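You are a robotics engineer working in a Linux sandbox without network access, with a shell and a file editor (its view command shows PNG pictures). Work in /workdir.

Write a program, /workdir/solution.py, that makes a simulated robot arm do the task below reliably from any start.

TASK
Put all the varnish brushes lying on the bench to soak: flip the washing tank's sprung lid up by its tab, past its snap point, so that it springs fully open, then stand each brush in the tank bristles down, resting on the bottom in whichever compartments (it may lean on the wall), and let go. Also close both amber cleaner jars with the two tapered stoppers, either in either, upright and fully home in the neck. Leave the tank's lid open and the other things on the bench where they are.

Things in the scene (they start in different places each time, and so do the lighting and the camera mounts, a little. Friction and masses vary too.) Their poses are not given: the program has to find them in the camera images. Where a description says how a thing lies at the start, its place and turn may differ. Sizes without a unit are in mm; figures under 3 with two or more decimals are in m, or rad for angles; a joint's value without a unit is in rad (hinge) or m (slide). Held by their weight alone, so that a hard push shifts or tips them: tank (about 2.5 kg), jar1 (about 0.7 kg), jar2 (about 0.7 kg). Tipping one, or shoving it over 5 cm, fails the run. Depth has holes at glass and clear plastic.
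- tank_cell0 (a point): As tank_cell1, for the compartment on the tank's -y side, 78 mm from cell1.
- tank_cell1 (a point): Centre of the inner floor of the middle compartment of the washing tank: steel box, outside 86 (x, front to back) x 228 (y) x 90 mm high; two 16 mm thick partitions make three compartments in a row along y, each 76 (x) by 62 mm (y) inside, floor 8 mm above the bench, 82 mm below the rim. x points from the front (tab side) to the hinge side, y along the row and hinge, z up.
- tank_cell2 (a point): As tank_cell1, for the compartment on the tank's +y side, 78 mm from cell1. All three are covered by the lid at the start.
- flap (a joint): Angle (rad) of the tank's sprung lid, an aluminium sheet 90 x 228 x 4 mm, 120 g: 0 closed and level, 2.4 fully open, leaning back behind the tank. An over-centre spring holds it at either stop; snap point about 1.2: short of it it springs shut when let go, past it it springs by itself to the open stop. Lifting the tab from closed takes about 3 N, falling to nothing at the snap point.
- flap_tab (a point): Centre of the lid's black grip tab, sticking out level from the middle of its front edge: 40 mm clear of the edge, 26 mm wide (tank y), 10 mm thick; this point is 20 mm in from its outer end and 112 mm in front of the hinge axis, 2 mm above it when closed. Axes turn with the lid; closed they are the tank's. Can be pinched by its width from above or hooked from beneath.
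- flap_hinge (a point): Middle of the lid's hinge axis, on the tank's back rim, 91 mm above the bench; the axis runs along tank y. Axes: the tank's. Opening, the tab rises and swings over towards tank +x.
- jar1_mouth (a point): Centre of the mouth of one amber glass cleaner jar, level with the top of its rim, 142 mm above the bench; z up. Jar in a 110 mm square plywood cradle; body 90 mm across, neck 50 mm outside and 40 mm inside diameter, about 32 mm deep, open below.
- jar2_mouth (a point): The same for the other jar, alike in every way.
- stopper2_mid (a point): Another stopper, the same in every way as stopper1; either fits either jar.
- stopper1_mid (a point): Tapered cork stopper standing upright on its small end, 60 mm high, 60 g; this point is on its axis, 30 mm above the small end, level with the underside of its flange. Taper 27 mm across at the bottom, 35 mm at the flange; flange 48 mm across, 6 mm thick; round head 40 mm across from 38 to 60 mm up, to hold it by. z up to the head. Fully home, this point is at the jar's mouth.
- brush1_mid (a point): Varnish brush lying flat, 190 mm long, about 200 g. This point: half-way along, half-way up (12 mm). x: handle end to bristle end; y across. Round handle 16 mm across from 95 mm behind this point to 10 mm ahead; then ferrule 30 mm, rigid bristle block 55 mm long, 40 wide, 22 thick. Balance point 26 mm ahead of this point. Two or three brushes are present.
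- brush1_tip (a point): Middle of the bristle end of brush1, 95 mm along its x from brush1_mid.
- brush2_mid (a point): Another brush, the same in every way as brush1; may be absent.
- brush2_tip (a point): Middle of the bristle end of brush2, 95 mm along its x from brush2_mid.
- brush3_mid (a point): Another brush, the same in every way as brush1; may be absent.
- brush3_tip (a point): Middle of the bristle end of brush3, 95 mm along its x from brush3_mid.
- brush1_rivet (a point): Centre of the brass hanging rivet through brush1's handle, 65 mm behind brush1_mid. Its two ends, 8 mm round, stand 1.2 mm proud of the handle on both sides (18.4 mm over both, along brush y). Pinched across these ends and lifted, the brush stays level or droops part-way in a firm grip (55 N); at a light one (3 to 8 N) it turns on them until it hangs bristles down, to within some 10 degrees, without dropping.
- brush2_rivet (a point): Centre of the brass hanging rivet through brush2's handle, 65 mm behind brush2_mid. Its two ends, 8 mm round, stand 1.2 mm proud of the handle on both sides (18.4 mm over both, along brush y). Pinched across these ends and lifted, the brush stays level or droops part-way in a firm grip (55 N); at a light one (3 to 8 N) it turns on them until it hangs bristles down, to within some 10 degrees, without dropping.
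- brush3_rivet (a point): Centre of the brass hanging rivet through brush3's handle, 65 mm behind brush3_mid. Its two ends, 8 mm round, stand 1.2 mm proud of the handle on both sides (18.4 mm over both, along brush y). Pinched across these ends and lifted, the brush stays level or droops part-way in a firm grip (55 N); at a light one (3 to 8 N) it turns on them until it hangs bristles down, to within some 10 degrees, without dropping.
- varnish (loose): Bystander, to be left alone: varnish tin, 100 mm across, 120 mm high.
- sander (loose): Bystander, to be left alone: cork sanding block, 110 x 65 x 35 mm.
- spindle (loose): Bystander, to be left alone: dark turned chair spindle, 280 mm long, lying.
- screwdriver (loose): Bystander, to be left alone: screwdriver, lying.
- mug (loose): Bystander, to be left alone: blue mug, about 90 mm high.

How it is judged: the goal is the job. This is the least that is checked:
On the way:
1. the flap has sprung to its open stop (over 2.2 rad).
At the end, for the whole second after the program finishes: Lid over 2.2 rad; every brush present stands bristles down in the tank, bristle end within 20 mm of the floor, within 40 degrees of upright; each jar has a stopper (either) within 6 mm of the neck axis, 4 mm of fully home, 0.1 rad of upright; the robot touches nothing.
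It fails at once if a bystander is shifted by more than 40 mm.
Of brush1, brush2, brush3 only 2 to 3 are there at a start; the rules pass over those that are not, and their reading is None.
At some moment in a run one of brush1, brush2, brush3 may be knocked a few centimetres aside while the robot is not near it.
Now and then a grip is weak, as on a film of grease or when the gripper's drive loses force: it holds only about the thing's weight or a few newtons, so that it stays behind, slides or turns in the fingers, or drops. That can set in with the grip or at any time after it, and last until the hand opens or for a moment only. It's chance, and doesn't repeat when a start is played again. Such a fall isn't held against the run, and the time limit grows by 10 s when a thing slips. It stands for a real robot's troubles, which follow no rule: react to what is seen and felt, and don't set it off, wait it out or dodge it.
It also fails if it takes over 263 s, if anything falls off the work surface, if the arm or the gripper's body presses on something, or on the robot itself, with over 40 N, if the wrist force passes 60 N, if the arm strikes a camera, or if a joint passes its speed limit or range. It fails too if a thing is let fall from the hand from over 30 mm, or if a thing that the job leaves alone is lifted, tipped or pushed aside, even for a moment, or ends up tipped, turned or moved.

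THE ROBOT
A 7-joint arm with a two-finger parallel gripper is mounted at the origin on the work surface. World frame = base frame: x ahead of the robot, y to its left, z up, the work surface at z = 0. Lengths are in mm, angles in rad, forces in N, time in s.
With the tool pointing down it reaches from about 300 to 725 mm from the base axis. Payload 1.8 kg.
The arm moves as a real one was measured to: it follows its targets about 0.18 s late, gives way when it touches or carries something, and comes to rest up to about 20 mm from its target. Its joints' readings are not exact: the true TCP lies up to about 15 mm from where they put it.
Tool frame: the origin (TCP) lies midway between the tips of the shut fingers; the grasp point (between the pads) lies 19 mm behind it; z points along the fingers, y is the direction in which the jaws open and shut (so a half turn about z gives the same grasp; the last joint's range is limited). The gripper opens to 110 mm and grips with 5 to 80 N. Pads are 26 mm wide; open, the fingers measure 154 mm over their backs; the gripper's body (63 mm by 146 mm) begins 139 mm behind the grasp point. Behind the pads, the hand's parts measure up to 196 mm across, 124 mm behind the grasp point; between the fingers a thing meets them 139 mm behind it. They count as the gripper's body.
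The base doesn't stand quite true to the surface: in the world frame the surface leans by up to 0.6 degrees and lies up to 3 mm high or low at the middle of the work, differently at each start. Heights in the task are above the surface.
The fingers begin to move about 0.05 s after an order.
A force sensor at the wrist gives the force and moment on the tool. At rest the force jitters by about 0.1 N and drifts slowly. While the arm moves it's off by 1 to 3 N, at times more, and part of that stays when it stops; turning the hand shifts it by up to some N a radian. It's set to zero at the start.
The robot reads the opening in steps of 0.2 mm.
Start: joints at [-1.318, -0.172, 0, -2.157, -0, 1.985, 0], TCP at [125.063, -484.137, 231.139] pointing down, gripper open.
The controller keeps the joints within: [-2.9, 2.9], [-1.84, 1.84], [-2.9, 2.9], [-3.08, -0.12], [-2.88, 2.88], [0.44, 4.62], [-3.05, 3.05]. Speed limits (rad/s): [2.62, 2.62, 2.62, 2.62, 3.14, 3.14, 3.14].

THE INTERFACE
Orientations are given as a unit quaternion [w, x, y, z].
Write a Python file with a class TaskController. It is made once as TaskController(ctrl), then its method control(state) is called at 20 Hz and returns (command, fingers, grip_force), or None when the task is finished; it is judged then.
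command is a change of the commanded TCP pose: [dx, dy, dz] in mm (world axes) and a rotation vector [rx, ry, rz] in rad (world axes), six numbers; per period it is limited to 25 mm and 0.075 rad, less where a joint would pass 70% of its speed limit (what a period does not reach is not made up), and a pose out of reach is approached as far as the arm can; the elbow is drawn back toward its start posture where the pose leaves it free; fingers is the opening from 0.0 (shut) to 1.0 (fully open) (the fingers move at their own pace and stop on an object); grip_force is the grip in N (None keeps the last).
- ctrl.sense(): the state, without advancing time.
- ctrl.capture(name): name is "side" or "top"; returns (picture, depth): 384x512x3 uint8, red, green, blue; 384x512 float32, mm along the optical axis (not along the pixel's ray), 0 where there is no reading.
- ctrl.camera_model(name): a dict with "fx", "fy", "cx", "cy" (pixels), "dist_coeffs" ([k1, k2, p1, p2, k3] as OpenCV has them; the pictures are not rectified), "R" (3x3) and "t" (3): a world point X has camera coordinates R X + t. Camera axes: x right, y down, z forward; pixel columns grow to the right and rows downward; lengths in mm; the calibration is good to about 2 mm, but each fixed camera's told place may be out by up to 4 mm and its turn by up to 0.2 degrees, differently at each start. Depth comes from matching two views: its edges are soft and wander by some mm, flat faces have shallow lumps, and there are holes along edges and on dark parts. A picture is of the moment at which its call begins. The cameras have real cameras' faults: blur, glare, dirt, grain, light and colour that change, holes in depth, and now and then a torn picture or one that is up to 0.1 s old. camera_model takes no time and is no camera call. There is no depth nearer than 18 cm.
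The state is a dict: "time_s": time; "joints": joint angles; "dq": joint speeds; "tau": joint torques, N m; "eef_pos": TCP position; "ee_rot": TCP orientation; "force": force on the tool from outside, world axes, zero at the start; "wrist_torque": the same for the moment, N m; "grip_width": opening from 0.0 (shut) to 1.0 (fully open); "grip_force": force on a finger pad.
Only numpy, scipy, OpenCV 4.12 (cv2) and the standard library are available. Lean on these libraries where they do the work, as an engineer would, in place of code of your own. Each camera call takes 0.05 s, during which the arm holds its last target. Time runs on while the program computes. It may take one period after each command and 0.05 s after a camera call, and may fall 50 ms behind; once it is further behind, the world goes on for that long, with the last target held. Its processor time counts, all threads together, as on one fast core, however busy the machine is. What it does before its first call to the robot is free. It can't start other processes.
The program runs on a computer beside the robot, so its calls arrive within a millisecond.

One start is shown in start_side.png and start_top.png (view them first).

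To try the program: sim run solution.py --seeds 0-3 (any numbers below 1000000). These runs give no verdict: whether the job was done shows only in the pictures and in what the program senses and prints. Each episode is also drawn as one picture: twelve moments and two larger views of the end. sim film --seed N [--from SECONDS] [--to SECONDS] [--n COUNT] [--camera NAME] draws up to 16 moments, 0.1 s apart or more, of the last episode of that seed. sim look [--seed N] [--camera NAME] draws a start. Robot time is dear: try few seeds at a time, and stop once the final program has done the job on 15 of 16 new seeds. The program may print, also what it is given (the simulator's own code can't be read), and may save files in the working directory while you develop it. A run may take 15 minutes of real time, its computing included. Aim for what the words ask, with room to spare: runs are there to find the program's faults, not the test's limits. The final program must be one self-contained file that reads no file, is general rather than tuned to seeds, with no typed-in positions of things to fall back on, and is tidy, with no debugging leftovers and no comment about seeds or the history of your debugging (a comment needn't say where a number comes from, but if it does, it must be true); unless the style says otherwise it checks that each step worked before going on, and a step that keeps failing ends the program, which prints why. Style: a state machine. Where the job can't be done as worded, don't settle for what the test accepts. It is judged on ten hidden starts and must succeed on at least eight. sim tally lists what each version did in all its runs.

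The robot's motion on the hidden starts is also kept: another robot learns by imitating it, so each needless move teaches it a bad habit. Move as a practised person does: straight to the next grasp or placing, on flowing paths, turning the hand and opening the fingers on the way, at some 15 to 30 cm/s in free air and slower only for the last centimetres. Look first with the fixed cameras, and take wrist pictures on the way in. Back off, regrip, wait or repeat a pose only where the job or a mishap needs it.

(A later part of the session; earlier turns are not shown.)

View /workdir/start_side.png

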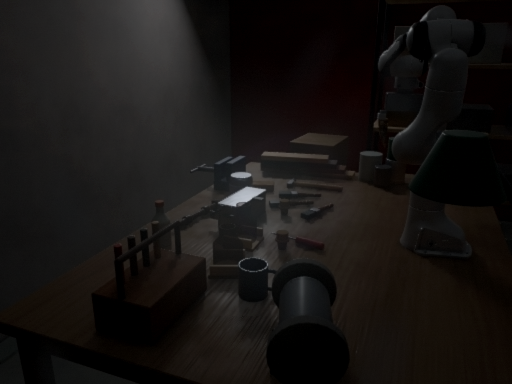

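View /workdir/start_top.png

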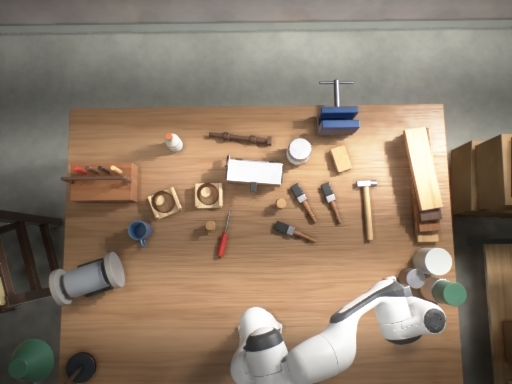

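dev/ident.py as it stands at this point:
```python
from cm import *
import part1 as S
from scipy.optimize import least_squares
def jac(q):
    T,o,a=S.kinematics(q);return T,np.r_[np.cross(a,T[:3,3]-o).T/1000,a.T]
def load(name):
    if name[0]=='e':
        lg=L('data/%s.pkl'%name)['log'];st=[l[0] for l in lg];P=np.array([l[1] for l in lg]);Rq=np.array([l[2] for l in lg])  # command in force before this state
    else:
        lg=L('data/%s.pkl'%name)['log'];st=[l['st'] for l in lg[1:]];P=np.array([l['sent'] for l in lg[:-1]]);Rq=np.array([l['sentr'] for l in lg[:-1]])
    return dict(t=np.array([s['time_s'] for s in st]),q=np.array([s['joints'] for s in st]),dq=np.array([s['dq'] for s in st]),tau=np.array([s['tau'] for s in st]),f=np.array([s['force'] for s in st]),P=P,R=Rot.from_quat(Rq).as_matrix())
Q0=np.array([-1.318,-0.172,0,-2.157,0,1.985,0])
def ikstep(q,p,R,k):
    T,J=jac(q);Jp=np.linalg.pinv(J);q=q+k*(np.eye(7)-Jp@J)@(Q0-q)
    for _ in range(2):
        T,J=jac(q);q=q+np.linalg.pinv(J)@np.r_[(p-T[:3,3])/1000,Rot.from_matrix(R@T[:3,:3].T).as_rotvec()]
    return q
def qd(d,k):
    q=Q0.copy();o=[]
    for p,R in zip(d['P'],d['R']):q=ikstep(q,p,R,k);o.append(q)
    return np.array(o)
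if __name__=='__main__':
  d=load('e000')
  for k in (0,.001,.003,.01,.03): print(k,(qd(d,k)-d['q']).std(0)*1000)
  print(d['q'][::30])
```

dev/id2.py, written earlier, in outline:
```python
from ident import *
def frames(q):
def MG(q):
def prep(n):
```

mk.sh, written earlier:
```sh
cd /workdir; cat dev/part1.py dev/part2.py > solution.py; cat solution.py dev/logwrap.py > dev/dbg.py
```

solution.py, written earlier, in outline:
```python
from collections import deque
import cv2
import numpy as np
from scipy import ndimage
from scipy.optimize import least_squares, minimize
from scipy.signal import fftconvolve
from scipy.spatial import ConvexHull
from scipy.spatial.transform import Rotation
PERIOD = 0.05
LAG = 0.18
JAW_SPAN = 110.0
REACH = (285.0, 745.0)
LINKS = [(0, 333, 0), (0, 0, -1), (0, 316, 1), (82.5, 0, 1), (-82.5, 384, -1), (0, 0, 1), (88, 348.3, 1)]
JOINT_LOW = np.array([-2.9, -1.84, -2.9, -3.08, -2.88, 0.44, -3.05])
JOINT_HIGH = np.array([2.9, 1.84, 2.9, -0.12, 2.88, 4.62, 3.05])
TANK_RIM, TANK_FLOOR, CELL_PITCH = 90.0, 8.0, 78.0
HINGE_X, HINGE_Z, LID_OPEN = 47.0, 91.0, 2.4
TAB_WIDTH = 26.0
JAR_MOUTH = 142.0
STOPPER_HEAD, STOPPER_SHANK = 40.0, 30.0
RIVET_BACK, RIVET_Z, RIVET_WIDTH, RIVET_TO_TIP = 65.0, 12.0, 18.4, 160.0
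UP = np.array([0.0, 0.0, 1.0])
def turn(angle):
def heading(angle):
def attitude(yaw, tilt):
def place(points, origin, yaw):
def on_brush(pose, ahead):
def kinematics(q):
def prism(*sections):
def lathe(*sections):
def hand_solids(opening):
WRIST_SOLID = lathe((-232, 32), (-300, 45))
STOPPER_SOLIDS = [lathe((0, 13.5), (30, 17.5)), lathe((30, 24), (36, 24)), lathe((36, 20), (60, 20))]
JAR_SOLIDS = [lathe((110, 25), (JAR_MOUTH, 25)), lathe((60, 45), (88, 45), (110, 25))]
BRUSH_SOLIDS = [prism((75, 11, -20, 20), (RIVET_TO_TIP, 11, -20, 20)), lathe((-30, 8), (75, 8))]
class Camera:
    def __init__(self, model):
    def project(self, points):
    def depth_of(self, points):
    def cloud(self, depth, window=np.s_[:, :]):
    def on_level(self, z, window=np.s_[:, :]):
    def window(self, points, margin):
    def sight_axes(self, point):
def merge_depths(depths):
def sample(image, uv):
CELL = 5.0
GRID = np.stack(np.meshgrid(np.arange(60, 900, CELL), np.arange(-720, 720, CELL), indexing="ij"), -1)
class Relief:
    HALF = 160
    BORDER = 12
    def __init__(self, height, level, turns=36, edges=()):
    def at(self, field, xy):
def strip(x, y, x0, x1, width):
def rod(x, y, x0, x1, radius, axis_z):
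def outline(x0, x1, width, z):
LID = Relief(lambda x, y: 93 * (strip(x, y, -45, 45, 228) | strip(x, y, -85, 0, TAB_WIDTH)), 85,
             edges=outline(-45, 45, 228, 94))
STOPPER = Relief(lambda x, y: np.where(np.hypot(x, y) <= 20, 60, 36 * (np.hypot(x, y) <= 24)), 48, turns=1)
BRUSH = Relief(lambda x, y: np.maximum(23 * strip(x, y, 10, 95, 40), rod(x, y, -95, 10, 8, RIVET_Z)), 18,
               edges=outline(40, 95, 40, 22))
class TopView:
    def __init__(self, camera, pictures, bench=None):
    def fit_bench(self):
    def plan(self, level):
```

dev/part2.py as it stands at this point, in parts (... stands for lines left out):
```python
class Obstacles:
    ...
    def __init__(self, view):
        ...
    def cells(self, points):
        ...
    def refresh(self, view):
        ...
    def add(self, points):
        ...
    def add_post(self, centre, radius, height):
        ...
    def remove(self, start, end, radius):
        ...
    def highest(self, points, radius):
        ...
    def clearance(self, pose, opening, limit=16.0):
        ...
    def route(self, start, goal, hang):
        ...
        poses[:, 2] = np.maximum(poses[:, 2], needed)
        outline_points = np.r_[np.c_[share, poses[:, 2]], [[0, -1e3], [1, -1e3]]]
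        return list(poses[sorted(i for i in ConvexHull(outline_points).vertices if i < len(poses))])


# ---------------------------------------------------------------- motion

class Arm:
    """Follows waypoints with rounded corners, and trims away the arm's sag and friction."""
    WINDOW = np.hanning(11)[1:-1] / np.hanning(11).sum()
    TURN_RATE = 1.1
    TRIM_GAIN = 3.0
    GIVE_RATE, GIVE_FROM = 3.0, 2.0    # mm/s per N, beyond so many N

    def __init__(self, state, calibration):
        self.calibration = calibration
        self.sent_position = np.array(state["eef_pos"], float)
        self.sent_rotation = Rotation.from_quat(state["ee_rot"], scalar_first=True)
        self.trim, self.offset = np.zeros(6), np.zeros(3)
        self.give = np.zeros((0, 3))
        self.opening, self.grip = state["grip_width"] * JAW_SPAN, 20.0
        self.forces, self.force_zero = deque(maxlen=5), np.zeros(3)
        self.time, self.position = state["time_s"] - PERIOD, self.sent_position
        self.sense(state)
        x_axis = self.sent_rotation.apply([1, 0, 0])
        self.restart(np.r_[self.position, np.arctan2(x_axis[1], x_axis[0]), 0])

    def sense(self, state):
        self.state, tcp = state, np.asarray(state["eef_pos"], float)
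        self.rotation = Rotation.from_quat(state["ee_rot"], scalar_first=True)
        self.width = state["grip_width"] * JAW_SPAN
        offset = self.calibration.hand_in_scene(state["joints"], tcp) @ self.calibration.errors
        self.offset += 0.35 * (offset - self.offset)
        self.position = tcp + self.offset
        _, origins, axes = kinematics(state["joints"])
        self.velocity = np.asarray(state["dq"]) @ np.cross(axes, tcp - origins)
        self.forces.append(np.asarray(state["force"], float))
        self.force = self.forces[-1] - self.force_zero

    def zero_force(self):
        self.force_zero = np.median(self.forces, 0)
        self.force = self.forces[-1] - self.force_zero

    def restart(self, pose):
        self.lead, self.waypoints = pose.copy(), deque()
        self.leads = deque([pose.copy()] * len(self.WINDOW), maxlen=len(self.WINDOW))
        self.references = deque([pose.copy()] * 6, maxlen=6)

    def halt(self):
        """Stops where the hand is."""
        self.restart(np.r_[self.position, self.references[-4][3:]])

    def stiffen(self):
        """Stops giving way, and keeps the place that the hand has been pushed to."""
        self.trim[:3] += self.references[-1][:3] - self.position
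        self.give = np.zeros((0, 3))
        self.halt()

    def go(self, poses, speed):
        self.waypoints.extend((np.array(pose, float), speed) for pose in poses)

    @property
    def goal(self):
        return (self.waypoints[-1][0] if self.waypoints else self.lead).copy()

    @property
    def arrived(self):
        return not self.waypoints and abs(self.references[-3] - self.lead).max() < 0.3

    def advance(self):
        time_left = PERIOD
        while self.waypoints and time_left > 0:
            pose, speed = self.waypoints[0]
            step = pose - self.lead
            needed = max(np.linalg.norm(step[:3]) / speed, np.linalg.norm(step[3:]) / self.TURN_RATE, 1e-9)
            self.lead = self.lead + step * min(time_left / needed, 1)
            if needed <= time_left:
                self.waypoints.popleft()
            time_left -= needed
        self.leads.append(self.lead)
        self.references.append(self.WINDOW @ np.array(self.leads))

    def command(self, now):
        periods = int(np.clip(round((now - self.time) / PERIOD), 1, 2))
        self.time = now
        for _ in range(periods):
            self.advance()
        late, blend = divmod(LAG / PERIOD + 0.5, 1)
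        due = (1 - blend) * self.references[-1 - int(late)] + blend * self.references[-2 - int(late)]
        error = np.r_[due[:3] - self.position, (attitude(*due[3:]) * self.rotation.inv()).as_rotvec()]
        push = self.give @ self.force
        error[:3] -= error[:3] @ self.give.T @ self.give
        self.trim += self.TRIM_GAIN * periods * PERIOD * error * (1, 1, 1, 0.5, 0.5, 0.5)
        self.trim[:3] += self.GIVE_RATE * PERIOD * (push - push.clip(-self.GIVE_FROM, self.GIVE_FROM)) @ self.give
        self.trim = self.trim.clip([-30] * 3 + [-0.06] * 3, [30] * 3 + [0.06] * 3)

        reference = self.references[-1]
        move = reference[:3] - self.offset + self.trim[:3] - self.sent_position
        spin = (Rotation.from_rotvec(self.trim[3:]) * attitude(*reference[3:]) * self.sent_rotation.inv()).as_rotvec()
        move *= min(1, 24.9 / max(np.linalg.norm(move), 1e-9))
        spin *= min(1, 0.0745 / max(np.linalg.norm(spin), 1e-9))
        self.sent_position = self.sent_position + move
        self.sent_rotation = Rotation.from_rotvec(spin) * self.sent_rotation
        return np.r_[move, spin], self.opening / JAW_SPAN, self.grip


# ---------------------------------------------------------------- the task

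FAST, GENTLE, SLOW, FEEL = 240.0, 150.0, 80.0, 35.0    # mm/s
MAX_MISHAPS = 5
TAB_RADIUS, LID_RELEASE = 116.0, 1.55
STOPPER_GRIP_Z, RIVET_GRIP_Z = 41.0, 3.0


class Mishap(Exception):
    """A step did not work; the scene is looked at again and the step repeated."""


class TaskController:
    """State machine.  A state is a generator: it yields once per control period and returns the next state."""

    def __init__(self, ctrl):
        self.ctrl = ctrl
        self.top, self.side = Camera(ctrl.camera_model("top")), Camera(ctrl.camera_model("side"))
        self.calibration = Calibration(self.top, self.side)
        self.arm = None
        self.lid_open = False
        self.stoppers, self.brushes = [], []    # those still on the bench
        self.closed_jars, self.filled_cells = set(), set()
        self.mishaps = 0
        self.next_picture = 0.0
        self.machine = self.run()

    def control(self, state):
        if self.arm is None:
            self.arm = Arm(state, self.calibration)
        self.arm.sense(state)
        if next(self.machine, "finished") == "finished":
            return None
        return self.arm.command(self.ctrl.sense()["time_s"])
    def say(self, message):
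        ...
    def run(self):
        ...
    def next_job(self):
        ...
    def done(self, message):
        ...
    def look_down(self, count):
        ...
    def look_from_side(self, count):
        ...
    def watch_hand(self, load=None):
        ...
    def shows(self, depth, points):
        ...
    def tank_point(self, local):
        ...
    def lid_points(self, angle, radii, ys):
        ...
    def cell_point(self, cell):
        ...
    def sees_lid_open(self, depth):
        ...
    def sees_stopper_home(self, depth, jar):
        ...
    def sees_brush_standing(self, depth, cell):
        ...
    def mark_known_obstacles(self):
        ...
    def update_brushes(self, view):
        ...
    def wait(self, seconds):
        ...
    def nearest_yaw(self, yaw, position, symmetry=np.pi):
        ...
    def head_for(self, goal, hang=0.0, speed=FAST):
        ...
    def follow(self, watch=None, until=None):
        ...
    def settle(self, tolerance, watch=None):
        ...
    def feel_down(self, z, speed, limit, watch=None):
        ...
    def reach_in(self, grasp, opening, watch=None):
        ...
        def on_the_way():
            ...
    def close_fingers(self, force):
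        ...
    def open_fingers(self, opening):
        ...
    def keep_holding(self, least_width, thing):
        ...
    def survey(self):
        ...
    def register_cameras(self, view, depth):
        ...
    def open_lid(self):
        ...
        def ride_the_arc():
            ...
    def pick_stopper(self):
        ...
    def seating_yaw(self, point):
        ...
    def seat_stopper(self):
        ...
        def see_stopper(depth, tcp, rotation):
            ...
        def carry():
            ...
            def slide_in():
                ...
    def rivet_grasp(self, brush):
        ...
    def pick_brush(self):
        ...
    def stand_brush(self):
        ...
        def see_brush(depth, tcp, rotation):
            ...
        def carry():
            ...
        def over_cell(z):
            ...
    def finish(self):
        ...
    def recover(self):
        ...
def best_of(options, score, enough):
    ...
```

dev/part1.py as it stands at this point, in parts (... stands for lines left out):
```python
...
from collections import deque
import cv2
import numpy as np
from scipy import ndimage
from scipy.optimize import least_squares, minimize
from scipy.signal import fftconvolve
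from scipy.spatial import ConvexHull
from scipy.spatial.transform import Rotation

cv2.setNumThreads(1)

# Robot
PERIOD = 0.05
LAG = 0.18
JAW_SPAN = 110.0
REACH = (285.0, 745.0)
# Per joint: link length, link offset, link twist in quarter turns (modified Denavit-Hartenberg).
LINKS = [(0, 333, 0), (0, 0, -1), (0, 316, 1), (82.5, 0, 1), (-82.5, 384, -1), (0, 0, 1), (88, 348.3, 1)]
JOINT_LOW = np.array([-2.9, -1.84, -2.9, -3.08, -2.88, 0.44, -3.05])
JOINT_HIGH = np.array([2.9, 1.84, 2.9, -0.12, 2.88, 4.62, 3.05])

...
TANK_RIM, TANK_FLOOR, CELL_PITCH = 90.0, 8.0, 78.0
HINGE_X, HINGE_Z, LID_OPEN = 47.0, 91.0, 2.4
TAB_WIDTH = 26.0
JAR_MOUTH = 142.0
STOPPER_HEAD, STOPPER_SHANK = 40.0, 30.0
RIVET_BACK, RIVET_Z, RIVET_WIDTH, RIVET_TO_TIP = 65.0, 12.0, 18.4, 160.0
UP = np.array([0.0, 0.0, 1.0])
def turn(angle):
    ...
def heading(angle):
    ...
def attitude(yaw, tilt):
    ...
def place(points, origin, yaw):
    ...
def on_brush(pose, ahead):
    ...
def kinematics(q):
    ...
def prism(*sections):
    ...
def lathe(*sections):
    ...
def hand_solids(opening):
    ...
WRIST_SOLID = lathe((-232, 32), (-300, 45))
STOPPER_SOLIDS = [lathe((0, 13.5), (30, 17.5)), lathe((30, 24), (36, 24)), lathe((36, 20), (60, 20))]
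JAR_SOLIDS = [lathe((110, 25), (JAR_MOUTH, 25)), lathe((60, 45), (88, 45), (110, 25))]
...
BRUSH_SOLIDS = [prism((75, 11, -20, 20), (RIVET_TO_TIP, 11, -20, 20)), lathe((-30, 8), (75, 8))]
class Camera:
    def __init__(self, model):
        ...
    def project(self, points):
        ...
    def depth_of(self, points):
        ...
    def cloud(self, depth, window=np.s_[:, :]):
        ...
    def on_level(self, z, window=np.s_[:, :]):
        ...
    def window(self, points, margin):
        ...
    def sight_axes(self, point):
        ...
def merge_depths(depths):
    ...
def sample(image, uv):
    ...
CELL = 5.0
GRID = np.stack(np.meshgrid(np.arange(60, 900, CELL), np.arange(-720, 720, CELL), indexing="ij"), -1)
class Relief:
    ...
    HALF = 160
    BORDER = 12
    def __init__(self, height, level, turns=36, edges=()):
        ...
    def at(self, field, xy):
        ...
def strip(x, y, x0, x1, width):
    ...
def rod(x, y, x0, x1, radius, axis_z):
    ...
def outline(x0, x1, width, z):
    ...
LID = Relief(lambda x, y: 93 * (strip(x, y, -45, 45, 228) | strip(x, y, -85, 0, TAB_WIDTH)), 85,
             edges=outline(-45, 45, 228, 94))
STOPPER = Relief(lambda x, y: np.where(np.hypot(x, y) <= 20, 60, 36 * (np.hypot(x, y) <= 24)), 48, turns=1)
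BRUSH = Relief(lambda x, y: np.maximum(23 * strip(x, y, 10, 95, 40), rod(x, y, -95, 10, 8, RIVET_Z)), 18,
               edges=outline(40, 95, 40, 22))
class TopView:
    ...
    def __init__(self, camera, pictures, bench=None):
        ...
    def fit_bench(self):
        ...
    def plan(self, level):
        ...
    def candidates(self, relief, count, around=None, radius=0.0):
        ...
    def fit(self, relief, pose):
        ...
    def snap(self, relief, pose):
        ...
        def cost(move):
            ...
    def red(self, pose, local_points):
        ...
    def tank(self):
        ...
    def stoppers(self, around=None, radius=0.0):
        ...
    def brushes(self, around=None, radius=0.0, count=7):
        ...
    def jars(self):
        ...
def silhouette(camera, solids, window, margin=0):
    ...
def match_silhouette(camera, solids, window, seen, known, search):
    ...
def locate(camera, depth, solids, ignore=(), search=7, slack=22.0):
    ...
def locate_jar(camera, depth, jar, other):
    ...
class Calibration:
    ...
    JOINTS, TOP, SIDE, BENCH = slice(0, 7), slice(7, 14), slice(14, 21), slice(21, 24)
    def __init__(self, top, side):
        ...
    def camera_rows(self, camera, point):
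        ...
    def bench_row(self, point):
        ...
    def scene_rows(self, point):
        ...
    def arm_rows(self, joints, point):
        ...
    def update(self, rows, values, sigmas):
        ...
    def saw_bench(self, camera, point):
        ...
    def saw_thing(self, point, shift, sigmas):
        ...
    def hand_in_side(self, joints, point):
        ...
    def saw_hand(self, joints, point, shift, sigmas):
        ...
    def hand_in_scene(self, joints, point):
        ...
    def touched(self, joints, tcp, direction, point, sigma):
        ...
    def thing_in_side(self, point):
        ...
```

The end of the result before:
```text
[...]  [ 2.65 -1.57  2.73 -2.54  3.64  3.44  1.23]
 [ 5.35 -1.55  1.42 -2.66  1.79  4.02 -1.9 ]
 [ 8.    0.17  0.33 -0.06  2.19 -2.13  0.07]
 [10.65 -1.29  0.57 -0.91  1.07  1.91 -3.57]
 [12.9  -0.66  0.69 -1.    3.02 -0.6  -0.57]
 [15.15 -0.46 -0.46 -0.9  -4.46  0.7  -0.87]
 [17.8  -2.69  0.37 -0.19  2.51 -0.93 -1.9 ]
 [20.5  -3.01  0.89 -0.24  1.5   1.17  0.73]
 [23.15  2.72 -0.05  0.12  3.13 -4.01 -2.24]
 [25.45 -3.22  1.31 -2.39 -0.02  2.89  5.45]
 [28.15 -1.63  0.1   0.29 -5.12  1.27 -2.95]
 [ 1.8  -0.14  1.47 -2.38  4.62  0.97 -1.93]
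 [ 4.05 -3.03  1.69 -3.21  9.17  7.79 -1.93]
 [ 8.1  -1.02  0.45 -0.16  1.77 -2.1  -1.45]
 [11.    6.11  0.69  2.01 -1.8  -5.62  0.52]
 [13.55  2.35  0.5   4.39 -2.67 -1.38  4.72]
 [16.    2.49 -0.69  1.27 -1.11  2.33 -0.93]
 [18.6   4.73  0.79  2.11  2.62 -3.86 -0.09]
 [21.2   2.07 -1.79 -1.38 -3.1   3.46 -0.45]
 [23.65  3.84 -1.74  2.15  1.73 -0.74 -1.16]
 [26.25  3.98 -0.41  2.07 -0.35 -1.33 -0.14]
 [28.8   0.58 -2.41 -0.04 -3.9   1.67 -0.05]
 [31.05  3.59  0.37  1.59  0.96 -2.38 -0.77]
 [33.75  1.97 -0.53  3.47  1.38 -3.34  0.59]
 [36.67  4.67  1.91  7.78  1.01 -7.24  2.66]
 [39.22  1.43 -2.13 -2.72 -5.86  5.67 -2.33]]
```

```bash
cd /workdir; cat > dev/id4.py <<'E'
from ident import *
def qd2(d,k,mask,mode):
    q=d['q'][0].copy();o=[];pp=d['P'][0];pR=d['R'][0]
    for p,R in zip(d['P'],d['R']):
        mv=np.linalg.norm(p-pp)/1000+np.linalg.norm(R-pR)/1.414*.3;pp=p;pR=R
        T,J=jac(q);N=np.eye(7)-np.linalg.pinv(J)@J
        kk=k*(1 if mode==0 else mv>1e-9 if mode==1 else mv/.01)
        q=ikstep(q+kk*N@(mask*(Q0-q)),p,R,0);o.append(q)
    return np.array(o)
for n in ('e000','r170_6000'):
  d=load(n)
  for mask in ([0,0,1,0,0,0,0],[1,1,1,1,1,1,1],[0,1,1,1,1,1,1]):
   for mode in (0,1,2):
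    print(n,mask,mode,[(k,round(float(np.sqrt(np.mean((qd2(d,k,np.array(mask),mode)[:-4,2]-d['q'][4:,2])**2)))*1000)) for k in (.01,.03,.06,.12)])
d=load('e000');print(d['q'][:150:3,[0,2]].T)
E
python3 dev/id4.py
```

```text
e000 [0, 0, 1, 0, 0, 0, 0] 0 [(0.01, 255), (0.03, 36), (0.06, 56), (0.12, 107)]
e000 [0, 0, 1, 0, 0, 0, 0] 1 [(0.01, 367), (0.03, 110), (0.06, 27), (0.12, 83)]
e000 [0, 0, 1, 0, 0, 0, 0] 2 [(0.01, 286), (0.03, 58), (0.06, 49), (0.12, 101)]
e000 [1, 1, 1, 1, 1, 1, 1] 0 [(0.01, 634), (0.03, 593), (0.06, 583), (0.12, 578)]
e000 [1, 1, 1, 1, 1, 1, 1] 1 [(0.01, 664), (0.03, 612), (0.06, 594), (0.12, 584)]
e000 [1, 1, 1, 1, 1, 1, 1] 2 [(0.01, 648), (0.03, 602), (0.06, 589), (0.12, 582)]
e000 [0, 1, 1, 1, 1, 1, 1] 0 [(0.01, 251), (0.03, 103), (0.06, 122), (0.12, 156)]
e000 [0, 1, 1, 1, 1, 1, 1] 1 [(0.01, 353), (0.03, 142), (0.06, 101), (0.12, 129)]
e000 [0, 1, 1, 1, 1, 1, 1] 2 [(0.01, 285), (0.03, 98), (0.06, 91), (0.12, 129)]
r170_6000 [0, 0, 1, 0, 0, 0, 0] 0 [(0.01, 232), (0.03, 35), (0.06, 51), (0.12, 106)]
r170_6000 [0, 0, 1, 0, 0, 0, 0] 1 [(0.01, 232), (0.03, 35), (0.06, 51), (0.12, 106)]
r170_6000 [0, 0, 1, 0, 0, 0, 0] 2 [(0.01, 351), (0.03, 99), (0.06, 71), (0.12, 111)]
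r170_6000 [1, 1, 1, 1, 1, 1, 1] 0 [(0.01, 627), (0.03, 615), (0.06, 617), (0.12, 619)]
r170_6000 [1, 1, 1, 1, 1, 1, 1] 1 [(0.01, 627), (0.03, 615), (0.06, 617), (0.12, 619)]
r170_6000 [1, 1, 1, 1, 1, 1, 1] 2 [(0.01, 673), (0.03, 635), (0.06, 625), (0.12, 621)]
r170_6000 [0, 1, 1, 1, 1, 1, 1] 0 [(0.01, 168), (0.03, 44), (0.06, 89), (0.12, 134)]
r170_6000 [0, 1, 1, 1, 1, 1, 1] 1 [(0.01, 168), (0.03, 44), (0.06, 89), (0.12, 134)]
r170_6000 [0, 1, 1, 1, 1, 1, 1] 2 [(0.01, 290), (0.03, 73), (0.06, 87), (0.12, 134)]
[[-1.32 -1.32 -1.31 -1.3  -1.27 -1.23 -1.19 -1.14 -1.1  -1.05 -1.   -0.96 -0.92 -0.89 -0.87 -0.86 -0.85 -0.84 -0.83 -0.82 -0.8  -0.79 -0.78 -0.77 -0.75 -0.71 -0.66 -0.61 -0.56 -0.5  -0.45 -0.4
  -0.36 -0.33 -0.31 -0.3  -0.29 -0.28 -0.26 -0.25 -0.24 -0.22 -0.21 -0.2  -0.19 -0.17 -0.16 -0.14 -0.12 -0.1 ]
 [ 0.   -0.    0.    0.02  0.04  0.07  0.1   0.14  0.18  0.21  0.24  0.26  0.27  0.27  0.27  0.27  0.26  0.25  0.23  0.22  0.21  0.2   0.18  0.18  0.18  0.18  0.19  0.22  0.24  0.27  0.29  0.3
   0.31  0.31  0.31  0.3   0.28  0.27  0.26  0.24  0.23  0.21  0.21  0.2   0.18  0.17  0.15  0.13  0.11  0.09]]
```

```bash
cd /workdir; cat > dev/id5.py <<'E'
from id2 import *
for n in ('e000','r170_6000'):
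    d=load(n);A=[];b=[]
    for q,dq in zip(d['q'],d['dq']):
        T,J=jac(q);nv=np.linalg.svd(J)[2][-1];nv*=np.sign(nv[2]);A.append(np.r_[nv*(Q0-q),-q[2],-q[2]/nv[2]]);b.append(nv@dq)
    A=np.array(A);b=np.array(b)
    for cols in ([2],[7],[8],[1,2,4],[0,1,2,4,5,6]):
        c=np.linalg.lstsq(A[:,cols],b,rcond=None)[0];print(n,cols,c,(A[:,cols]@c-b).std().round(3),b.std().round(3))
E
python3 dev/id5.py
cat > dev/fsim.py <<'E'
from id2 import *
from id3h import *
E
cat > dev/id6.py <<'E'
from id2 import *
import sys
DT=.01
def qd3(d,k):
    q=d['q'][0].copy();o=[];t=np.r_[0,d['t']]
    for i,(p,R) in enumerate(zip(d['P'],d['R'])):
        T,J=jac(q);N=np.eye(7)-np.linalg.pinv(J)@J
        q=ikstep(q-k*N[:,2]*q[2],p,R,0);o.append(q)
    return np.array(o)
NAMES=dict(Kq=[40,30,50,25,35,25,10],Dq=[4,6,5,5,3,2,1],Kx=[400,15],Dx=[37,2],F=[.73,1.11,.66,.96,.85,.59,.51],V=[1.1,.35,1.2,.35,.05,.05,.05],arm=[.2,.1,.1,.1,.08,.05,.04],v0=[.01],tf=[.04],delay=[.05],ms=[1.05],pay=[1.])
p0=np.log(np.concatenate(list(NAMES.values())));IDX={};i=0
for k,v in NAMES.items():IDX[k]=slice(i,i+len(v));i+=len(v)
def unpack(P):return {k:np.exp(P[...,s]) for k,s in IDX.items()}
def setup(n,k):
    d=load(n);tt=np.arange(0,d['t'][-1],DT);Qd=qd3(d,k)
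    d['tt']=tt;d['Qd']=Qd[np.clip(np.searchsorted(d['t']-.05,tt+1e-6)-1,0,None)]
    d['J']=np.array([jac(q)[1] for q in d['q']]);d['M']=np.array([MG(q)[0] for q in d['q']]);d['i']=np.clip(np.searchsorted(d['t'],tt),0,len(d['t'])-1)
    d['f']=d['f']*(np.linalg.norm(d['f'],axis=1)>2.8)[:,None]
    return d
def mats(p,J,M):
    I=np.eye(7);K=p['Kq'][:,None]*I+np.einsum('ki,bk,kj->bij',J,np.repeat(p['Kx'],3,1),J);D=(p['Dq']+p['V'])[:,None]*I+np.einsum('ki,bk,kj->bij',J,np.repeat(p['Dx'],3,1),J)
    return K,D,M*p['ms'][:,None]+p['arm'][:,None]*I
def step(p,K,D,M,q,v,qf,ext):
    A=M+DT*D+DT*DT*K*.5;rhs=np.einsum('bij,bj->bi',M,v)+DT*(np.einsum('bij,bj->bi',K,qf-q)+ext);vn=v
    for _ in range(2):vn=np.linalg.solve(A+DT*(p['F']/np.maximum(abs(vn),p['v0']))[:,None]*np.eye(7),rhs[...,None])[...,0]
    return q+DT*(v+vn)/2,vn
def sim(P,d):
    p=unpack(P);B=len(P);q=np.tile(d['q'][0],(B,1));v=q*0;qf=q.copy();out=[];last=-1;a=1-np.exp(-DT/p['tf']);dl=p['delay'][:,0]/DT;d0=dl.astype(int);fr=(dl-d0)[:,None]
    for s,i in enumerate(d['i']):
        if i!=last:J=d['J'][i];K,D,M=mats(p,J,d['M'][i]);ext=J[:3].T@d['f'][i]-p['pay']*J[2];last=i
        out.append(q)
        qf=qf+a*((1-fr)*d['Qd'][np.maximum(s-d0,0)]+fr*d['Qd'][np.maximum(s-d0-1,0)]-qf)
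        q,v=step(p,K,D,M,q,v,qf,ext)
    o=np.array(out)[np.clip(np.round(d['t']/DT).astype(int),0,len(out)-1)]
    return np.einsum('nij,nbj->bni',d['J'],o-d['q'][:,None])*1000
if __name__=='__main__':
  ds=[setup(n,.04) for n in sys.argv[1:]]
  W=np.array([1]*3+[.3]*3)
  def R(P):return np.c_[np.concatenate([(sim(P,d)*W).reshape(len(P),-1) for d in ds],1),(P-p0)*2]
  def Jf(p):r=R(np.r_[p[None],p+1e-3*np.eye(len(p))]);return ((r[1:]-r[0])/1e-3).T
  print([sim(p0[None],d)[0].std(0) for d in ds])
  f=least_squares(lambda p:R(p[None])[0],p0,Jf,loss='soft_l1',max_nfev=14)
  for k,v in unpack(f.x).items():print(k,v.round(3).tolist())
  for d in ds:e=sim(f.x[None],d)[0];print(e.std(0),e.mean(0));print(np.c_[d['t'],e][::40])
  np.save('data/dyn.npy',f.x)
E
time OMP_NUM_THREADS=1 python3 dev/id6.py e000 r170_6000
```

```text
e000 [2] [0.67] 0.029 0.071
e000 [7] [0.46] 0.029 0.071
e000 [8] [0.32] 0.03 0.071
e000 [1, 2, 4] [-0.34  0.71 -0.73] 0.029 0.071
e000 [0, 1, 2, 4, 5, 6] [ 0.   -1.42  0.65  3.05 14.71  0.02] 0.028 0.071
r170_6000 [2] [0.71] 0.023 0.079
r170_6000 [7] [0.49] 0.022 0.079
r170_6000 [8] [0.33] 0.021 0.079
r170_6000 [1, 2, 4] [-1.1   0.68  1.08] 0.022 0.079
r170_6000 [0, 1, 2, 4, 5, 6] [-0.   -0.85  0.67  1.13  0.9  -0.03] 0.022 0.079
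[array([2.04, 2.19, 1.72, 6.94, 7.41, 3.6 ]), array([3.76, 2.26, 2.12, 6.52, 9.4 , 5.05])]
Kq [194.457, 23.302, 139.275, 33.796, 75.9, 34.557, 8.48]
Dq [11.956, 3.434, 15.228, 6.668, 6.216, 2.679, 0.844]
Kx [294.755, 17.259]
Dx [31.668, 2.302]
F [2.531, 0.655, 0.783, 1.054, 1.971, 0.942, 0.524]
V [1.362, 0.34, 1.428, 0.358, 0.05, 0.05, 0.05]
arm [0.284, 0.054, 0.123, 0.276, 0.057, 0.037, 0.021]
v0 [0.001]
tf [0.015]
delay [0.076]
ms [0.744]
pay [1.217]
[1.02 1.26 1.04 3.34 2.77 1.4 ] [ 0.32  0.17  1.1  -0.15  0.9  -1.14]
[[  0.35   0.03   0.17  -0.3    0.63   0.17   0.13]
 [  2.35   0.34  -2.73   2.31  -0.72  -0.01  -1.03]
 [  4.65  -1.14  -0.21  -0.73   3.18   4.46  -1.6 ]
 [  6.65   1.76   0.99   2.02   2.65  -1.29  -1.43]
 [  8.95   0.65  -0.17   1.53   1.87  -0.72  -2.54]
 [ 11.25   0.25   0.35   1.47  -4.66  -1.78  -1.3 ]
 [ 13.25  -0.2    1.59   0.28  -1.39  -0.38  -1.08]
 [ 15.25   0.06   0.25   1.18   4.42  -3.21  -1.09]
 [ 17.55  -0.3   -0.32   0.57   2.79   3.94  -1.93]
 [ 19.85   0.68  -0.85   1.91   3.52   3.38  -1.83]
 [ 21.85   0.99  -1.27   0.82  -5.02   1.81  -1.06]
 [ 24.15   2.5    0.77   2.95  -2.08   1.64  -0.25]
 [ 26.45   1.67  -1.83   2.85  -4.98  -1.02 -10.34]
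 [ 28.45   1.27   2.54   0.29   2.66   2.91   0.59]]
[2.89 1.61 1.22 2.42 3.   2.17] [-3.83  0.73 -0.26  0.01  2.82 -0.13]
[[  0.65   0.11   0.34  -0.55   1.08   0.3    0.4 ]
 [  2.65   2.02   1.51   0.66   1.68   2.34   1.62]
 [  4.75   1.63  -0.47   1.75  -0.02   3.44  -5.74]
 [  6.75   0.44   0.13   0.33  -0.62   1.61  -3.27]
 [  8.85  -4.65  -0.66  -0.91   1.    10.51  -3.29]
 [ 10.95  -6.38  -0.39  -1.82   0.72   7.59  -0.8 ]
 [ 12.95  -9.11   2.27   0.57   2.27  -1.01   1.33]
 [ 15.    -5.3   -2.66  -1.    -3.22   5.43  -0.93]
 [ 17.    -3.43   1.39   0.51  -0.94   1.7    2.84]
 [ 19.    -6.17  -0.91   0.55  -2.46   2.37  -0.7 ]
 [ 21.    -6.38   2.32   0.25  -2.25   2.59   0.49]
 [ 23.   -10.95  -0.25  -4.7   -8.38  13.49   0.89]
 [ 25.1   -1.3    1.01  -2.49  -4.     2.69   0.78]
 [ 27.1   -5.27   2.67  -1.34  -1.67   2.17   2.81]
 [ 29.15  -2.87   1.98   1.51   1.92  -1.11   1.44]
 [ 31.15  -4.75  -0.4   -0.43   2.28   4.48  -0.68]
 [ 33.15  -4.29  -0.52  -0.6    2.01   3.73  -0.71]
 [ 35.15  -3.49   0.35   0.05   3.59   3.64  -1.7 ]
 [ 37.62  -2.65   2.05   0.03   0.3   -2.71  -0.43]
 [ 39.77  -6.36   4.19  -2.57   0.38   8.53  -0.  ]]

real	0m24.291s
user	0m24.069s
sys	0m0.216s
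```

```bash
cd /workdir; cat > dev/id7.py <<'E'
from id6 import *
import id6
k=float(sys.argv[1])
_l=load
def ld(n):
    d=_l(n)
    if n=='r170_6000':
        j=np.argmax(np.linalg.norm(np.diff(d['P'],axis=0),axis=1)*(abs(d['t'][1:]-8)<.6));d['P'][j+1:]+=(5,-.9,0)
    return d
id6.load=ld
ds=[setup(n,k) for n in ('e000','r170_6000')]
W=np.array([1]*3+[.3]*3);pw=np.ones(len(p0))*4
for n in ('F','V','ms','arm'):pw[IDX[n]]=60
def R(P):return np.c_[np.concatenate([(sim(P,d)*W).reshape(len(P),-1) for d in ds],1),(P-p0)*pw]
def Jf(p):r=R(np.r_[p[None],p+1e-3*np.eye(len(p))]);return ((r[1:]-r[0])/1e-3).T
f=least_squares(lambda p:R(p[None])[0],p0,Jf,loss='linear',max_nfev=20)
print(k,f.cost,{k:v.round(3).tolist() for k,v in unpack(f.x).items()})
for d in ds:e=sim(f.x[None],d)[0];print(e.std(0),e.mean(0))
np.save('data/dyn%s.npy'%sys.argv[1],f.x)
E
for k in .03 .035 .04 .05; do OMP_NUM_THREADS=1 python3 dev/id7.py $k > /tmp/o$k & done; wait; cat /tmp/o.0*
python3 - <<'E'
import sys;sys.path.insert(0,'dev')
from ident import *
d=load('r170_6000');s=np.linalg.norm(np.diff(d['P'],axis=0),axis=1);print([(round(t,2),round(x)) for t,x in zip(d['t'][1:],s) if x>19])
E
```

```text
0.03 6621.330735331824 {'Kq': [162.979, 41.346, 238.842, 18.226, 32.988, 34.782, 9.254], 'Dq': [17.299, 6.778, 28.785, 4.03, 2.862, 3.406, 0.95], 'Kx': [281.603, 13.623], 'Dx': [29.986, 1.86], 'F': [0.737, 0.99, 0.659, 0.792, 1.089, 0.806, 0.49], 'V': [1.1, 0.35, 1.2, 0.35, 0.05, 0.05, 0.05], 'arm': [0.201, 0.099, 0.1, 0.103, 0.079, 0.049, 0.039], 'v0': [0.001], 'tf': [0.016], 'delay': [0.072], 'ms': [0.954], 'pay': [1.253]}
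[1.11 1.12 1.01 4.32 2.73 2.2 ] [ 0.14 -0.19  1.13 -1.25  0.41 -0.88]
[1.56 1.35 1.41 3.83 3.61 2.8 ] [-0.4   0.24 -0.36 -0.22  2.39 -0.16]
0.035 6200.742289183663 {'Kq': [169.678, 41.074, 256.855, 18.195, 36.975, 35.14, 9.724], 'Dq': [17.787, 6.618, 30.751, 4.005, 3.201, 3.417, 0.995], 'Kx': [279.042, 12.756], 'Dx': [29.45, 1.729], 'F': [0.738, 0.978, 0.662, 0.798, 1.108, 0.811, 0.481], 'V': [1.1, 0.35, 1.2, 0.35, 0.05, 0.05, 0.05], 'arm': [0.201, 0.099, 0.1, 0.103, 0.079, 0.049, 0.039], 'v0': [0.001], 'tf': [0.014], 'delay': [0.075], 'ms': [0.937], 'pay': [1.239]}
[1.13 1.2  1.02 3.86 2.82 1.91] [ 0.1  -0.08  1.06 -0.54  0.45 -1.22]
[1.55 1.29 1.44 3.25 3.49 2.24] [-0.39  0.17 -0.31 -0.33  2.36 -0.02]
0.04 6303.583870446084 {'Kq': [171.449, 40.997, 249.9, 18.08, 39.199, 35.172, 9.942], 'Dq': [18.128, 6.582, 29.241, 3.976, 3.407, 3.417, 1.012], 'Kx': [279.088, 12.573], 'Dx': [29.434, 1.697], 'F': [0.741, 0.97, 0.664, 0.8, 1.112, 0.81, 0.482], 'V': [1.1, 0.35, 1.2, 0.35, 0.05, 0.05, 0.05], 'arm': [0.201, 0.099, 0.1, 0.103, 0.079, 0.049, 0.039], 'v0': [0.001], 'tf': [0.012], 'delay': [0.078], 'ms': [0.929], 'pay': [1.239]}
[1.14 1.3  1.03 4.13 2.85 1.8 ] [ 0.1  -0.05  1.05 -0.27  0.51 -1.41]
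[1.57 1.28 1.45 3.17 3.48 1.98] [-0.39  0.14 -0.3  -0.43  2.37  0.22]
0.05 7017.390334230589 {'Kq': [178.76, 41.226, 253.726, 17.577, 42.441, 35.447, 10.321], 'Dq': [19.215, 6.603, 29.051, 3.868, 3.597, 3.455, 1.038], 'Kx': [282.295, 12.151], 'Dx': [30.011, 1.643], 'F': [0.748, 0.968, 0.661, 0.805, 1.13, 0.813, 0.485], 'V': [1.1, 0.35, 1.2, 0.35, 0.05, 0.05, 0.05], 'arm': [0.201, 0.099, 0.1, 0.103, 0.079, 0.049, 0.039], 'v0': [0.001], 'tf': [0.011], 'delay': [0.079], 'ms': [0.927], 'pay': [1.24]}
[1.16 1.47 1.06 5.11 3.02 1.94] [ 0.1  -0.06  1.08 -0.09  0.43 -1.61]
[1.6  1.39 1.43 3.4  3.56 2.16] [-0.41  0.12 -0.31 -0.46  2.44  0.68]
[(np.float64(8.75), 25), (np.float64(8.8), 19)]
```

```bash
cd /workdir; python3 - <<'E'
s=open('dev/part2.py').read()
a=s.index('class Arm:');b=s.index('# ---------------------------------------------------------------- the task')
new='''class Arm:
    """Follows waypoints with rounded corners, leading the soft arm by as much as it is going to give."""
    WINDOW = np.hanning(13)[1:-1] / np.hanning(13).sum()
    TURN_RATE = 1.0
    PULL, TRIM_GAIN, STICTION = 3.0, 1.0, 0.012    # 1/s, 1/s, rad/s
    LATE = 3.0    # periods
    GIVE_RATE, GIVE_FROM = 6.0, 1.5    # mm/s per N, beyond so many N

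    def __init__(self, state, calibration):
        self.calibration = calibration
        self.sent_position = np.array(state["eef_pos"], float)
        self.sent_rotation = Rotation.from_quat(state["ee_rot"], scalar_first=True)
        self.trim, self.offset = np.zeros(6), np.zeros(3)
        self.give = np.zeros((0, 3))    # directions in which the hand yields to force
        self.opening, self.grip = state["grip_width"] * JAW_SPAN, 20.0
        self.forces, self.force_zero = deque(maxlen=5), np.zeros(3)
        self.time = state["time_s"] - PERIOD
        self.sense(state)
        x_axis = self.sent_rotation.apply([1, 0, 0])
        self.restart(np.r_[self.position, np.arctan2(x_axis[1], x_axis[0]), 0])

    def sense(self, state):
        self.state, tcp = state, np.asarray(state["eef_pos"], float)
        self.rotation = Rotation.from_quat(state["ee_rot"], scalar_first=True)
        self.width = state["grip_width"] * JAW_SPAN + PAD_GIVE * state["grip_force"]
        offset = self.calibration.hand_in_scene(state["joints"], tcp) @ self.calibration.errors
        self.offset += 0.35 * (offset - self.offset)
        self.position = tcp + self.offset
        _, origins, axes = kinematics(state["joints"])
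        self.jacobian = np.r_[np.cross(axes, tcp - origins).T / 1000, axes.T]
        self.inertia = np.diag(ROTOR_INERTIA)
        for mass, point, joints in ((ELBOW_MASS, origins[3], 3), (WRIST_MASS, origins[5], 4),
                                    (HAND_MASS, tcp - 230 * axes[6], 6)):
            lever = np.cross(axes[:joints], point - origins[:joints]) / 1000
            self.inertia[:joints, :joints] += mass * lever @ lever.T
        self.velocity = 1000 * self.jacobian[:3] @ state["dq"]
        self.forces.append(np.asarray(state["force"], float))
        self.force = self.forces[-1] - self.force_zero

    def zero_force(self):
        self.force_zero = np.median(self.forces, 0)
        self.force = self.forces[-1] - self.force_zero

    def restart(self, pose):
        self.lead, self.waypoints = pose.copy(), deque()
        self.leads = deque([pose.copy()] * len(self.WINDOW), maxlen=len(self.WINDOW))
        self.references = deque([pose.copy()] * 6, maxlen=6)

    def halt(self):
        """Stops where the hand is."""
        self.restart(np.r_[self.position, self.references[-4][3:]])

    def stiffen(self):
        """Stops giving way, and keeps the place that the hand has been pushed to."""
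        self.trim[:3] -= self.trim[:3] @ self.give.T @ self.give
        self.give = np.zeros((0, 3))
        self.halt()

    def go(self, poses, speed):
        self.waypoints.extend((np.array(pose, float), speed) for pose in poses)

    @property
    def goal(self):
        return (self.waypoints[-1][0] if self.waypoints else self.lead).copy()

    @property
    def arrived(self):
        return not self.waypoints and abs(self.references[-3] - self.lead).max() < 0.3

    @property
    def pace(self):
        return np.linalg.norm((self.references[-1] - self.references[-2])[:3]) / PERIOD

    def advance(self):
        time_left = PERIOD
        while self.waypoints and time_left > 0:
            pose, speed = self.waypoints[0]
            step = pose - self.lead
            needed = max(np.linalg.norm(step[:3]) / speed, np.linalg.norm(step[3:]) / self.TURN_RATE, 1e-9)
            self.lead = self.lead + step * min(time_left / needed, 1)
            if needed <= time_left:
                self.waypoints.popleft()
            time_left -= needed
        self.leads.append(self.lead)
        self.references.append(self.WINDOW @ np.array(self.leads))

    def lead_for(self, velocity, acceleration):
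        """How far ahead of the TCP its target must be for a motion (m and rad, world axes)."""
        J, inverse = self.jacobian, np.linalg.pinv(self.jacobian)
        speeds = inverse @ velocity
        elbow = -ELBOW_RETURN * (np.eye(7) - inverse @ J)[:, 2] * self.state["joints"][2]
        torque = (self.inertia @ inverse @ acceleration + JOINT_DAMPING * speeds + J.T @ (TCP_DAMPING * velocity)
                  + JOINT_FRICTION * np.clip((speeds + elbow) / self.STICTION, -1, 1) + J[2] * UNBALANCED_WEIGHT)
        return J @ np.linalg.solve(np.diag(JOINT_STIFFNESS) + J.T * TCP_STIFFNESS @ J, torque)

    def command(self, now):
        periods = int(np.clip(round((now - self.time) / PERIOD), 1, 2))
        self.time = now
        late, blend = divmod(self.LATE, 1)
        due = (1 - blend) * self.references[-1 - int(late)] + blend * self.references[-2 - int(late)]
        for _ in range(periods):
            self.advance()
        error = np.r_[due[:3] - self.position, (attitude(*due[3:]) * self.rotation.inv()).as_rotvec()]
        error[:3] -= error[:3] @ self.give.T @ self.give
        push = self.give @ self.force
        self.trim += self.TRIM_GAIN * periods * PERIOD * error
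        self.trim[:3] += self.GIVE_RATE * PERIOD * (push - push.clip(-self.GIVE_FROM, self.GIVE_FROM)) @ self.give
        self.trim = self.trim.clip([-25] * 3 + [-0.05] * 3, [25] * 3 + [0.05] * 3)

        before, reference, after = list(self.references)[-3:]
        metric = np.r_[[1e-3] * 3, [1] * 3]
        twist = np.zeros((6, 5))
        twist[:3, :3], twist[3:, 3], twist[3:, 4] = 1e-3 * np.eye(3), UP, -heading(reference[3] + np.pi / 2)
        ahead = self.trim + self.lead_for(twist @ (after - before) / (2 * PERIOD) + self.PULL * metric * error,
                                          twist @ (after - 2 * reference + before) / PERIOD ** 2) / metric
        rotation = Rotation.from_rotvec(ahead[3:]) * attitude(*reference[3:])
        step = np.r_[reference[:3] - self.offset + ahead[:3] - self.sent_position,
                     (rotation * self.sent_rotation.inv()).as_rotvec()]
        # What the controller would cut off is kept for the next period.
        joint_speed = abs(np.linalg.pinv(self.jacobian) @ (metric * step)).max() / PERIOD
        step /= max(1, np.linalg.norm(step[:3]) / 24.9, np.linalg.norm(step[3:]) / 0.0745, joint_speed / 1.5)
        self.sent_position = self.sent_position + step[:3]
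        self.sent_rotation = Rotation.from_rotvec(step[3:]) * self.sent_rotation
        return step, self.opening / JAW_SPAN, self.grip


'''
open('dev/part2.py','w').write(s[:a]+new+s[b:])
s=open('dev/part1.py').read()
s=s.replace("LAG = 0.18\n","").replace("""
# Things
""","""PAD_GIVE = 0.135    # mm by which a gripped thing reads narrower, per N of grip
# A spring-and-damper model of the arm under its controller, fitted to recorded motion (SI units).
JOINT_STIFFNESS = np.array([170, 41, 255, 18, 37, 35, 10.0])
JOINT_DAMPING = np.array([18.9, 7.0, 32.0, 4.4, 3.3, 3.5, 1.05])
JOINT_FRICTION = np.array([0.74, 0.98, 0.66, 0.8, 1.0, 0.75, 0.48])
TCP_STIFFNESS, TCP_DAMPING = np.repeat([280, 12.7], 3), np.repeat([29.5, 1.7], 3)
ROTOR_INERTIA = np.array([0.25, 0.2, 0.15, 0.12, 0.1, 0.07, 0.045])
ELBOW_MASS, WRIST_MASS, HAND_MASS = 4.4, 3.6, 2.0
UNBALANCED_WEIGHT, ELBOW_RETURN = 1.4, 0.7

# Things
""")
open('dev/part1.py','w').write(s)
E
sh dev/mk.sh
cat > dev/tune.py <<'E'
import sys;sys.path.insert(0,'/workdir')
from id6 import *
import solution as Z
PD=np.load('data/dyn.035.npy')
class Cal:
    errors=np.zeros(24)
    def hand_in_scene(s,j,p):return np.zeros((3,24))
def run(par,P,verbose=False):
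    for k,v in par.items():setattr(Z.Arm,k,v)
    p=unpack(P[None]);q=Q0[None].copy();v=q*0;qdv=Q0.copy();qf=q.copy();hist=[Q0.copy()]*12;t=0
    T,J=jac(Q0);sp=T[:3,3].copy();sR=T[:3,:3].copy()
    def state():
        T,J=jac(q[0]);return dict(time_s=t,joints=q[0],dq=v[0],eef_pos=T[:3,3],ee_rot=Rot.from_matrix(T[:3,:3]).as_quat(scalar_first=True),force=np.zeros(3),grip_width=1,grip_force=0)
    arm=Z.Arm(state(),Cal());out=[];steps=[]
    def tick():
        nonlocal q,v,qdv,qf,sp,sR,t
        arm.sense(state());c=arm.command(t)[0];steps.append(c);sp=sp+c[:3];sR=Rot.from_rotvec(c[3:]).as_matrix()@sR
        T,J=jac(qdv);qdv=ikstep(qdv-.035*(np.eye(7)-np.linalg.pinv(J)@J)[:,2]*qdv[2],sp,sR,0)
        J=jac(q[0])[1];K,D,M=mats(p,J,MG(q[0])[0]);d=int(round(p['delay'][0,0]/DT))
        for _ in range(5):
            hist.append(qdv);qf=qf+(1-np.exp(-DT/p['tf']))*(hist[-1-d]-qf);q,v=step(p,K,D,M,q,v,qf,-p['pay']*J[2])
        t+=.05
    for g,top in (((570,120,83,-.2,0),120),((525,400,195,.3,0),210),((440,-30,41,0,0),90),((380,210,195,.3,0),210),((650,-90,3,1,0),130),((620,100,260,1.4,0),275),((400,-330,3,.7,0),50)):
        g=np.array(g,float);a=arm.goal;a[2]=max(a[2]+20,top);b=g.copy();b[2]=max(top,g[2]+28 if g[2]<100 else 0)
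        arm.go([a,b],240);arm.go([g+(0,0,28*(g[2]<100),0,0)],150);arm.go([g],80);e=[];lo=1e9
        while not arm.arrived:
            tick();e.append(arm.position-arm.references[-5][:3]);lo=arm.position[2]-g[2]
        s=[]
        for _ in range(10):tick();s.append(arm.position-g[:3])
        if g[2]>100:
            arm.go([g-(0,0,40,0,0)],35)
            while not arm.arrived:tick();s.append(np.r_[(arm.position-g[:3])[:2],0])
        s=np.array(s);e=np.array(e);out.append((np.sqrt((e**2).sum(1).mean()),np.linalg.norm(s[0]),np.sqrt((s**2).sum(1).mean()),np.linalg.norm(s,axis=1).max()))
    if verbose:print(np.array(out))
    return np.r_[np.mean(out,0),np.abs(np.diff(np.array(steps)[:,:3],2,axis=0)).mean()]
def job(par):
    rng=np.random.default_rng(0);return par,run(par,PD),run(par,PD+rng.normal(0,.13,len(PD))*(np.arange(len(PD))<32))
if __name__=='__main__':
    from multiprocessing import Pool
    import itertools
    print(run({},PD,True))
    for r in Pool(4).imap(job,[dict(PULL=a,TRIM_GAIN=b,STICTION=c,LATE=l) for a,b,c,l in itertools.product((0,2,4),(.7,1.5),(.008,.02),(2.,2.5,3.))]):print(list(r[0].values()),r[1],r[2])
E
time OMP_NUM_THREADS=1 python3 dev/tune.py
```

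```text
[[3.43 3.19 2.95 3.29]
 [4.86 4.51 2.15 4.51]
 [4.24 3.63 2.98 3.63]
 [5.08 3.97 1.49 3.97]
 [3.68 2.75 2.09 2.75]
 [5.11 3.47 1.61 3.47]
 [3.73 3.61 3.04 3.61]]
[4.3  3.59 2.33 3.6  0.66]
[0, 0.7, 0.008, 2.0] [8.1  2.55 2.03 2.71 0.76] [7.41 2.91 2.36 3.07 0.75]
[0, 0.7, 0.008, 2.5] [6.42 1.58 1.27 1.81 0.76] [5.63 1.81 1.55 2.07 0.76]
[0, 0.7, 0.008, 3.0] [5.74 4.84 3.75 4.91 0.74] [4.96 4.72 3.76 4.88 0.73]
[0, 0.7, 0.02, 2.0] [8.14 2.47 2.08 2.63 0.56] [7.48 2.96 2.5  3.14 0.56]
[0, 0.7, 0.02, 2.5] [6.46 1.5  1.31 1.85 0.56] [5.68 1.76 1.52 2.05 0.56]
[0, 0.7, 0.02, 3.0] [5.77 4.77 3.74 4.88 0.56] [4.98 4.62 3.69 4.78 0.56]
[0, 1.5, 0.008, 2.0] [8.92 2.77 2.03 2.85 0.75] [8.57 3.16 2.32 3.22 0.74]
[0, 1.5, 0.008, 2.5] [5.99 1.81 1.1  1.91 0.76] [5.42 1.85 1.39 2.12 0.76]
[0, 1.5, 0.008, 3.0] [5.01 5.54 3.28 5.54 0.73] [4.27 5.25 3.29 5.26 0.72]
[0, 1.5, 0.02, 2.0] [8.94 2.58 1.95 2.66 0.56] [8.65 3.1  2.33 3.12 0.56]
[0, 1.5, 0.02, 2.5] [6.   1.74 1.18 1.89 0.55] [5.46 1.89 1.48 2.19 0.56]
[0, 1.5, 0.02, 3.0] [4.99 5.49 3.4  5.5  0.56] [4.29 5.27 3.4  5.3  0.56]
[2, 0.7, 0.008, 2.0] [8.21 1.82 1.32 1.85 0.81] [7.6  2.18 1.67 2.19 0.78]
[2, 0.7, 0.008, 2.5] [6.17 1.11 0.86 1.3  0.75] [5.49 1.27 1.1  1.55 0.77]
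[2, 0.7, 0.008, 3.0] [4.91 3.64 2.59 3.66 0.78] [4.28 3.65 2.78 3.72 0.8 ]
[2, 0.7, 0.02, 2.0] [8.22 1.84 1.43 1.89 0.59] [7.6  2.2  1.71 2.24 0.59]
[2, 0.7, 0.02, 2.5] [6.17 1.11 0.99 1.42 0.56] [5.51 1.34 1.2  1.64 0.55]
[2, 0.7, 0.02, 3.0] [4.92 3.52 2.65 3.56 0.54] [4.3  3.55 2.78 3.63 0.54]
[2, 1.5, 0.008, 2.0] [8.85 2.07 1.23 2.09 0.81] [8.5  2.46 1.68 2.48 0.79]
[2, 1.5, 0.008, 2.5] [5.81 1.35 0.78 1.47 0.76] [5.31 1.34 0.94 1.48 0.78]
[2, 1.5, 0.008, 3.0] [4.26 4.32 2.29 4.32 0.8 ] [3.69 4.18 2.43 4.18 0.82]
[2, 1.5, 0.02, 2.0] [8.87 2.06 1.42 2.08 0.58] [8.52 2.45 1.68 2.46 0.58]
[2, 1.5, 0.02, 2.5] [5.8  1.3  0.92 1.45 0.57] [5.32 1.38 1.04 1.56 0.56]
[2, 1.5, 0.02, 3.0] [4.24 4.21 2.48 4.21 0.54] [3.72 4.1  2.58 4.11 0.54]
[4, 0.7, 0.008, 2.0] [8.36 1.36 0.95 1.4  0.87] [7.8  1.67 1.28 1.74 0.87]
[4, 0.7, 0.008, 2.5] [6.   0.86 0.66 1.05 0.83] [5.39 0.97 0.92 1.34 0.82]
[4, 0.7, 0.008, 3.0] [4.31 2.8  1.88 2.83 0.79] [3.78 2.95 2.1  2.95 0.76]
[4, 0.7, 0.02, 2.0] [8.35 1.41 1.02 1.43 0.64] [7.8  1.66 1.27 1.74 0.61]
[4, 0.7, 0.02, 2.5] [5.99 0.91 0.83 1.22 0.58] [5.4  1.07 1.06 1.47 0.56]
[4, 0.7, 0.02, 3.0] [4.31 2.75 1.98 2.78 0.54] [3.8  2.87 2.18 2.9  0.53]
[4, 1.5, 0.008, 2.0] [8.89 1.6  0.92 1.62 0.87] [8.54 1.99 1.32 2.08 0.82]
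[4, 1.5, 0.008, 2.5] [5.69 1.13 0.68 1.26 0.84] [5.24 1.09 0.84 1.34 0.84]
[4, 1.5, 0.008, 3.0] [3.77 3.5  1.89 3.51 0.81] [3.32 3.43 2.01 3.43 0.78]
[4, 1.5, 0.02, 2.0] [8.89 1.62 1.03 1.63 0.63] [8.54 1.98 1.33 2.08 0.62]
[4, 1.5, 0.02, 2.5] [5.68 1.08 0.81 1.27 0.59] [5.24 1.1  0.93 1.39 0.56]
[4, 1.5, 0.02, 3.0] [3.76 3.37 2.02 3.4  0.56] [3.34 3.34 2.1  3.37 0.55]

real	0m39.145s
user	2m24.216s
sys	0m0.180s
```

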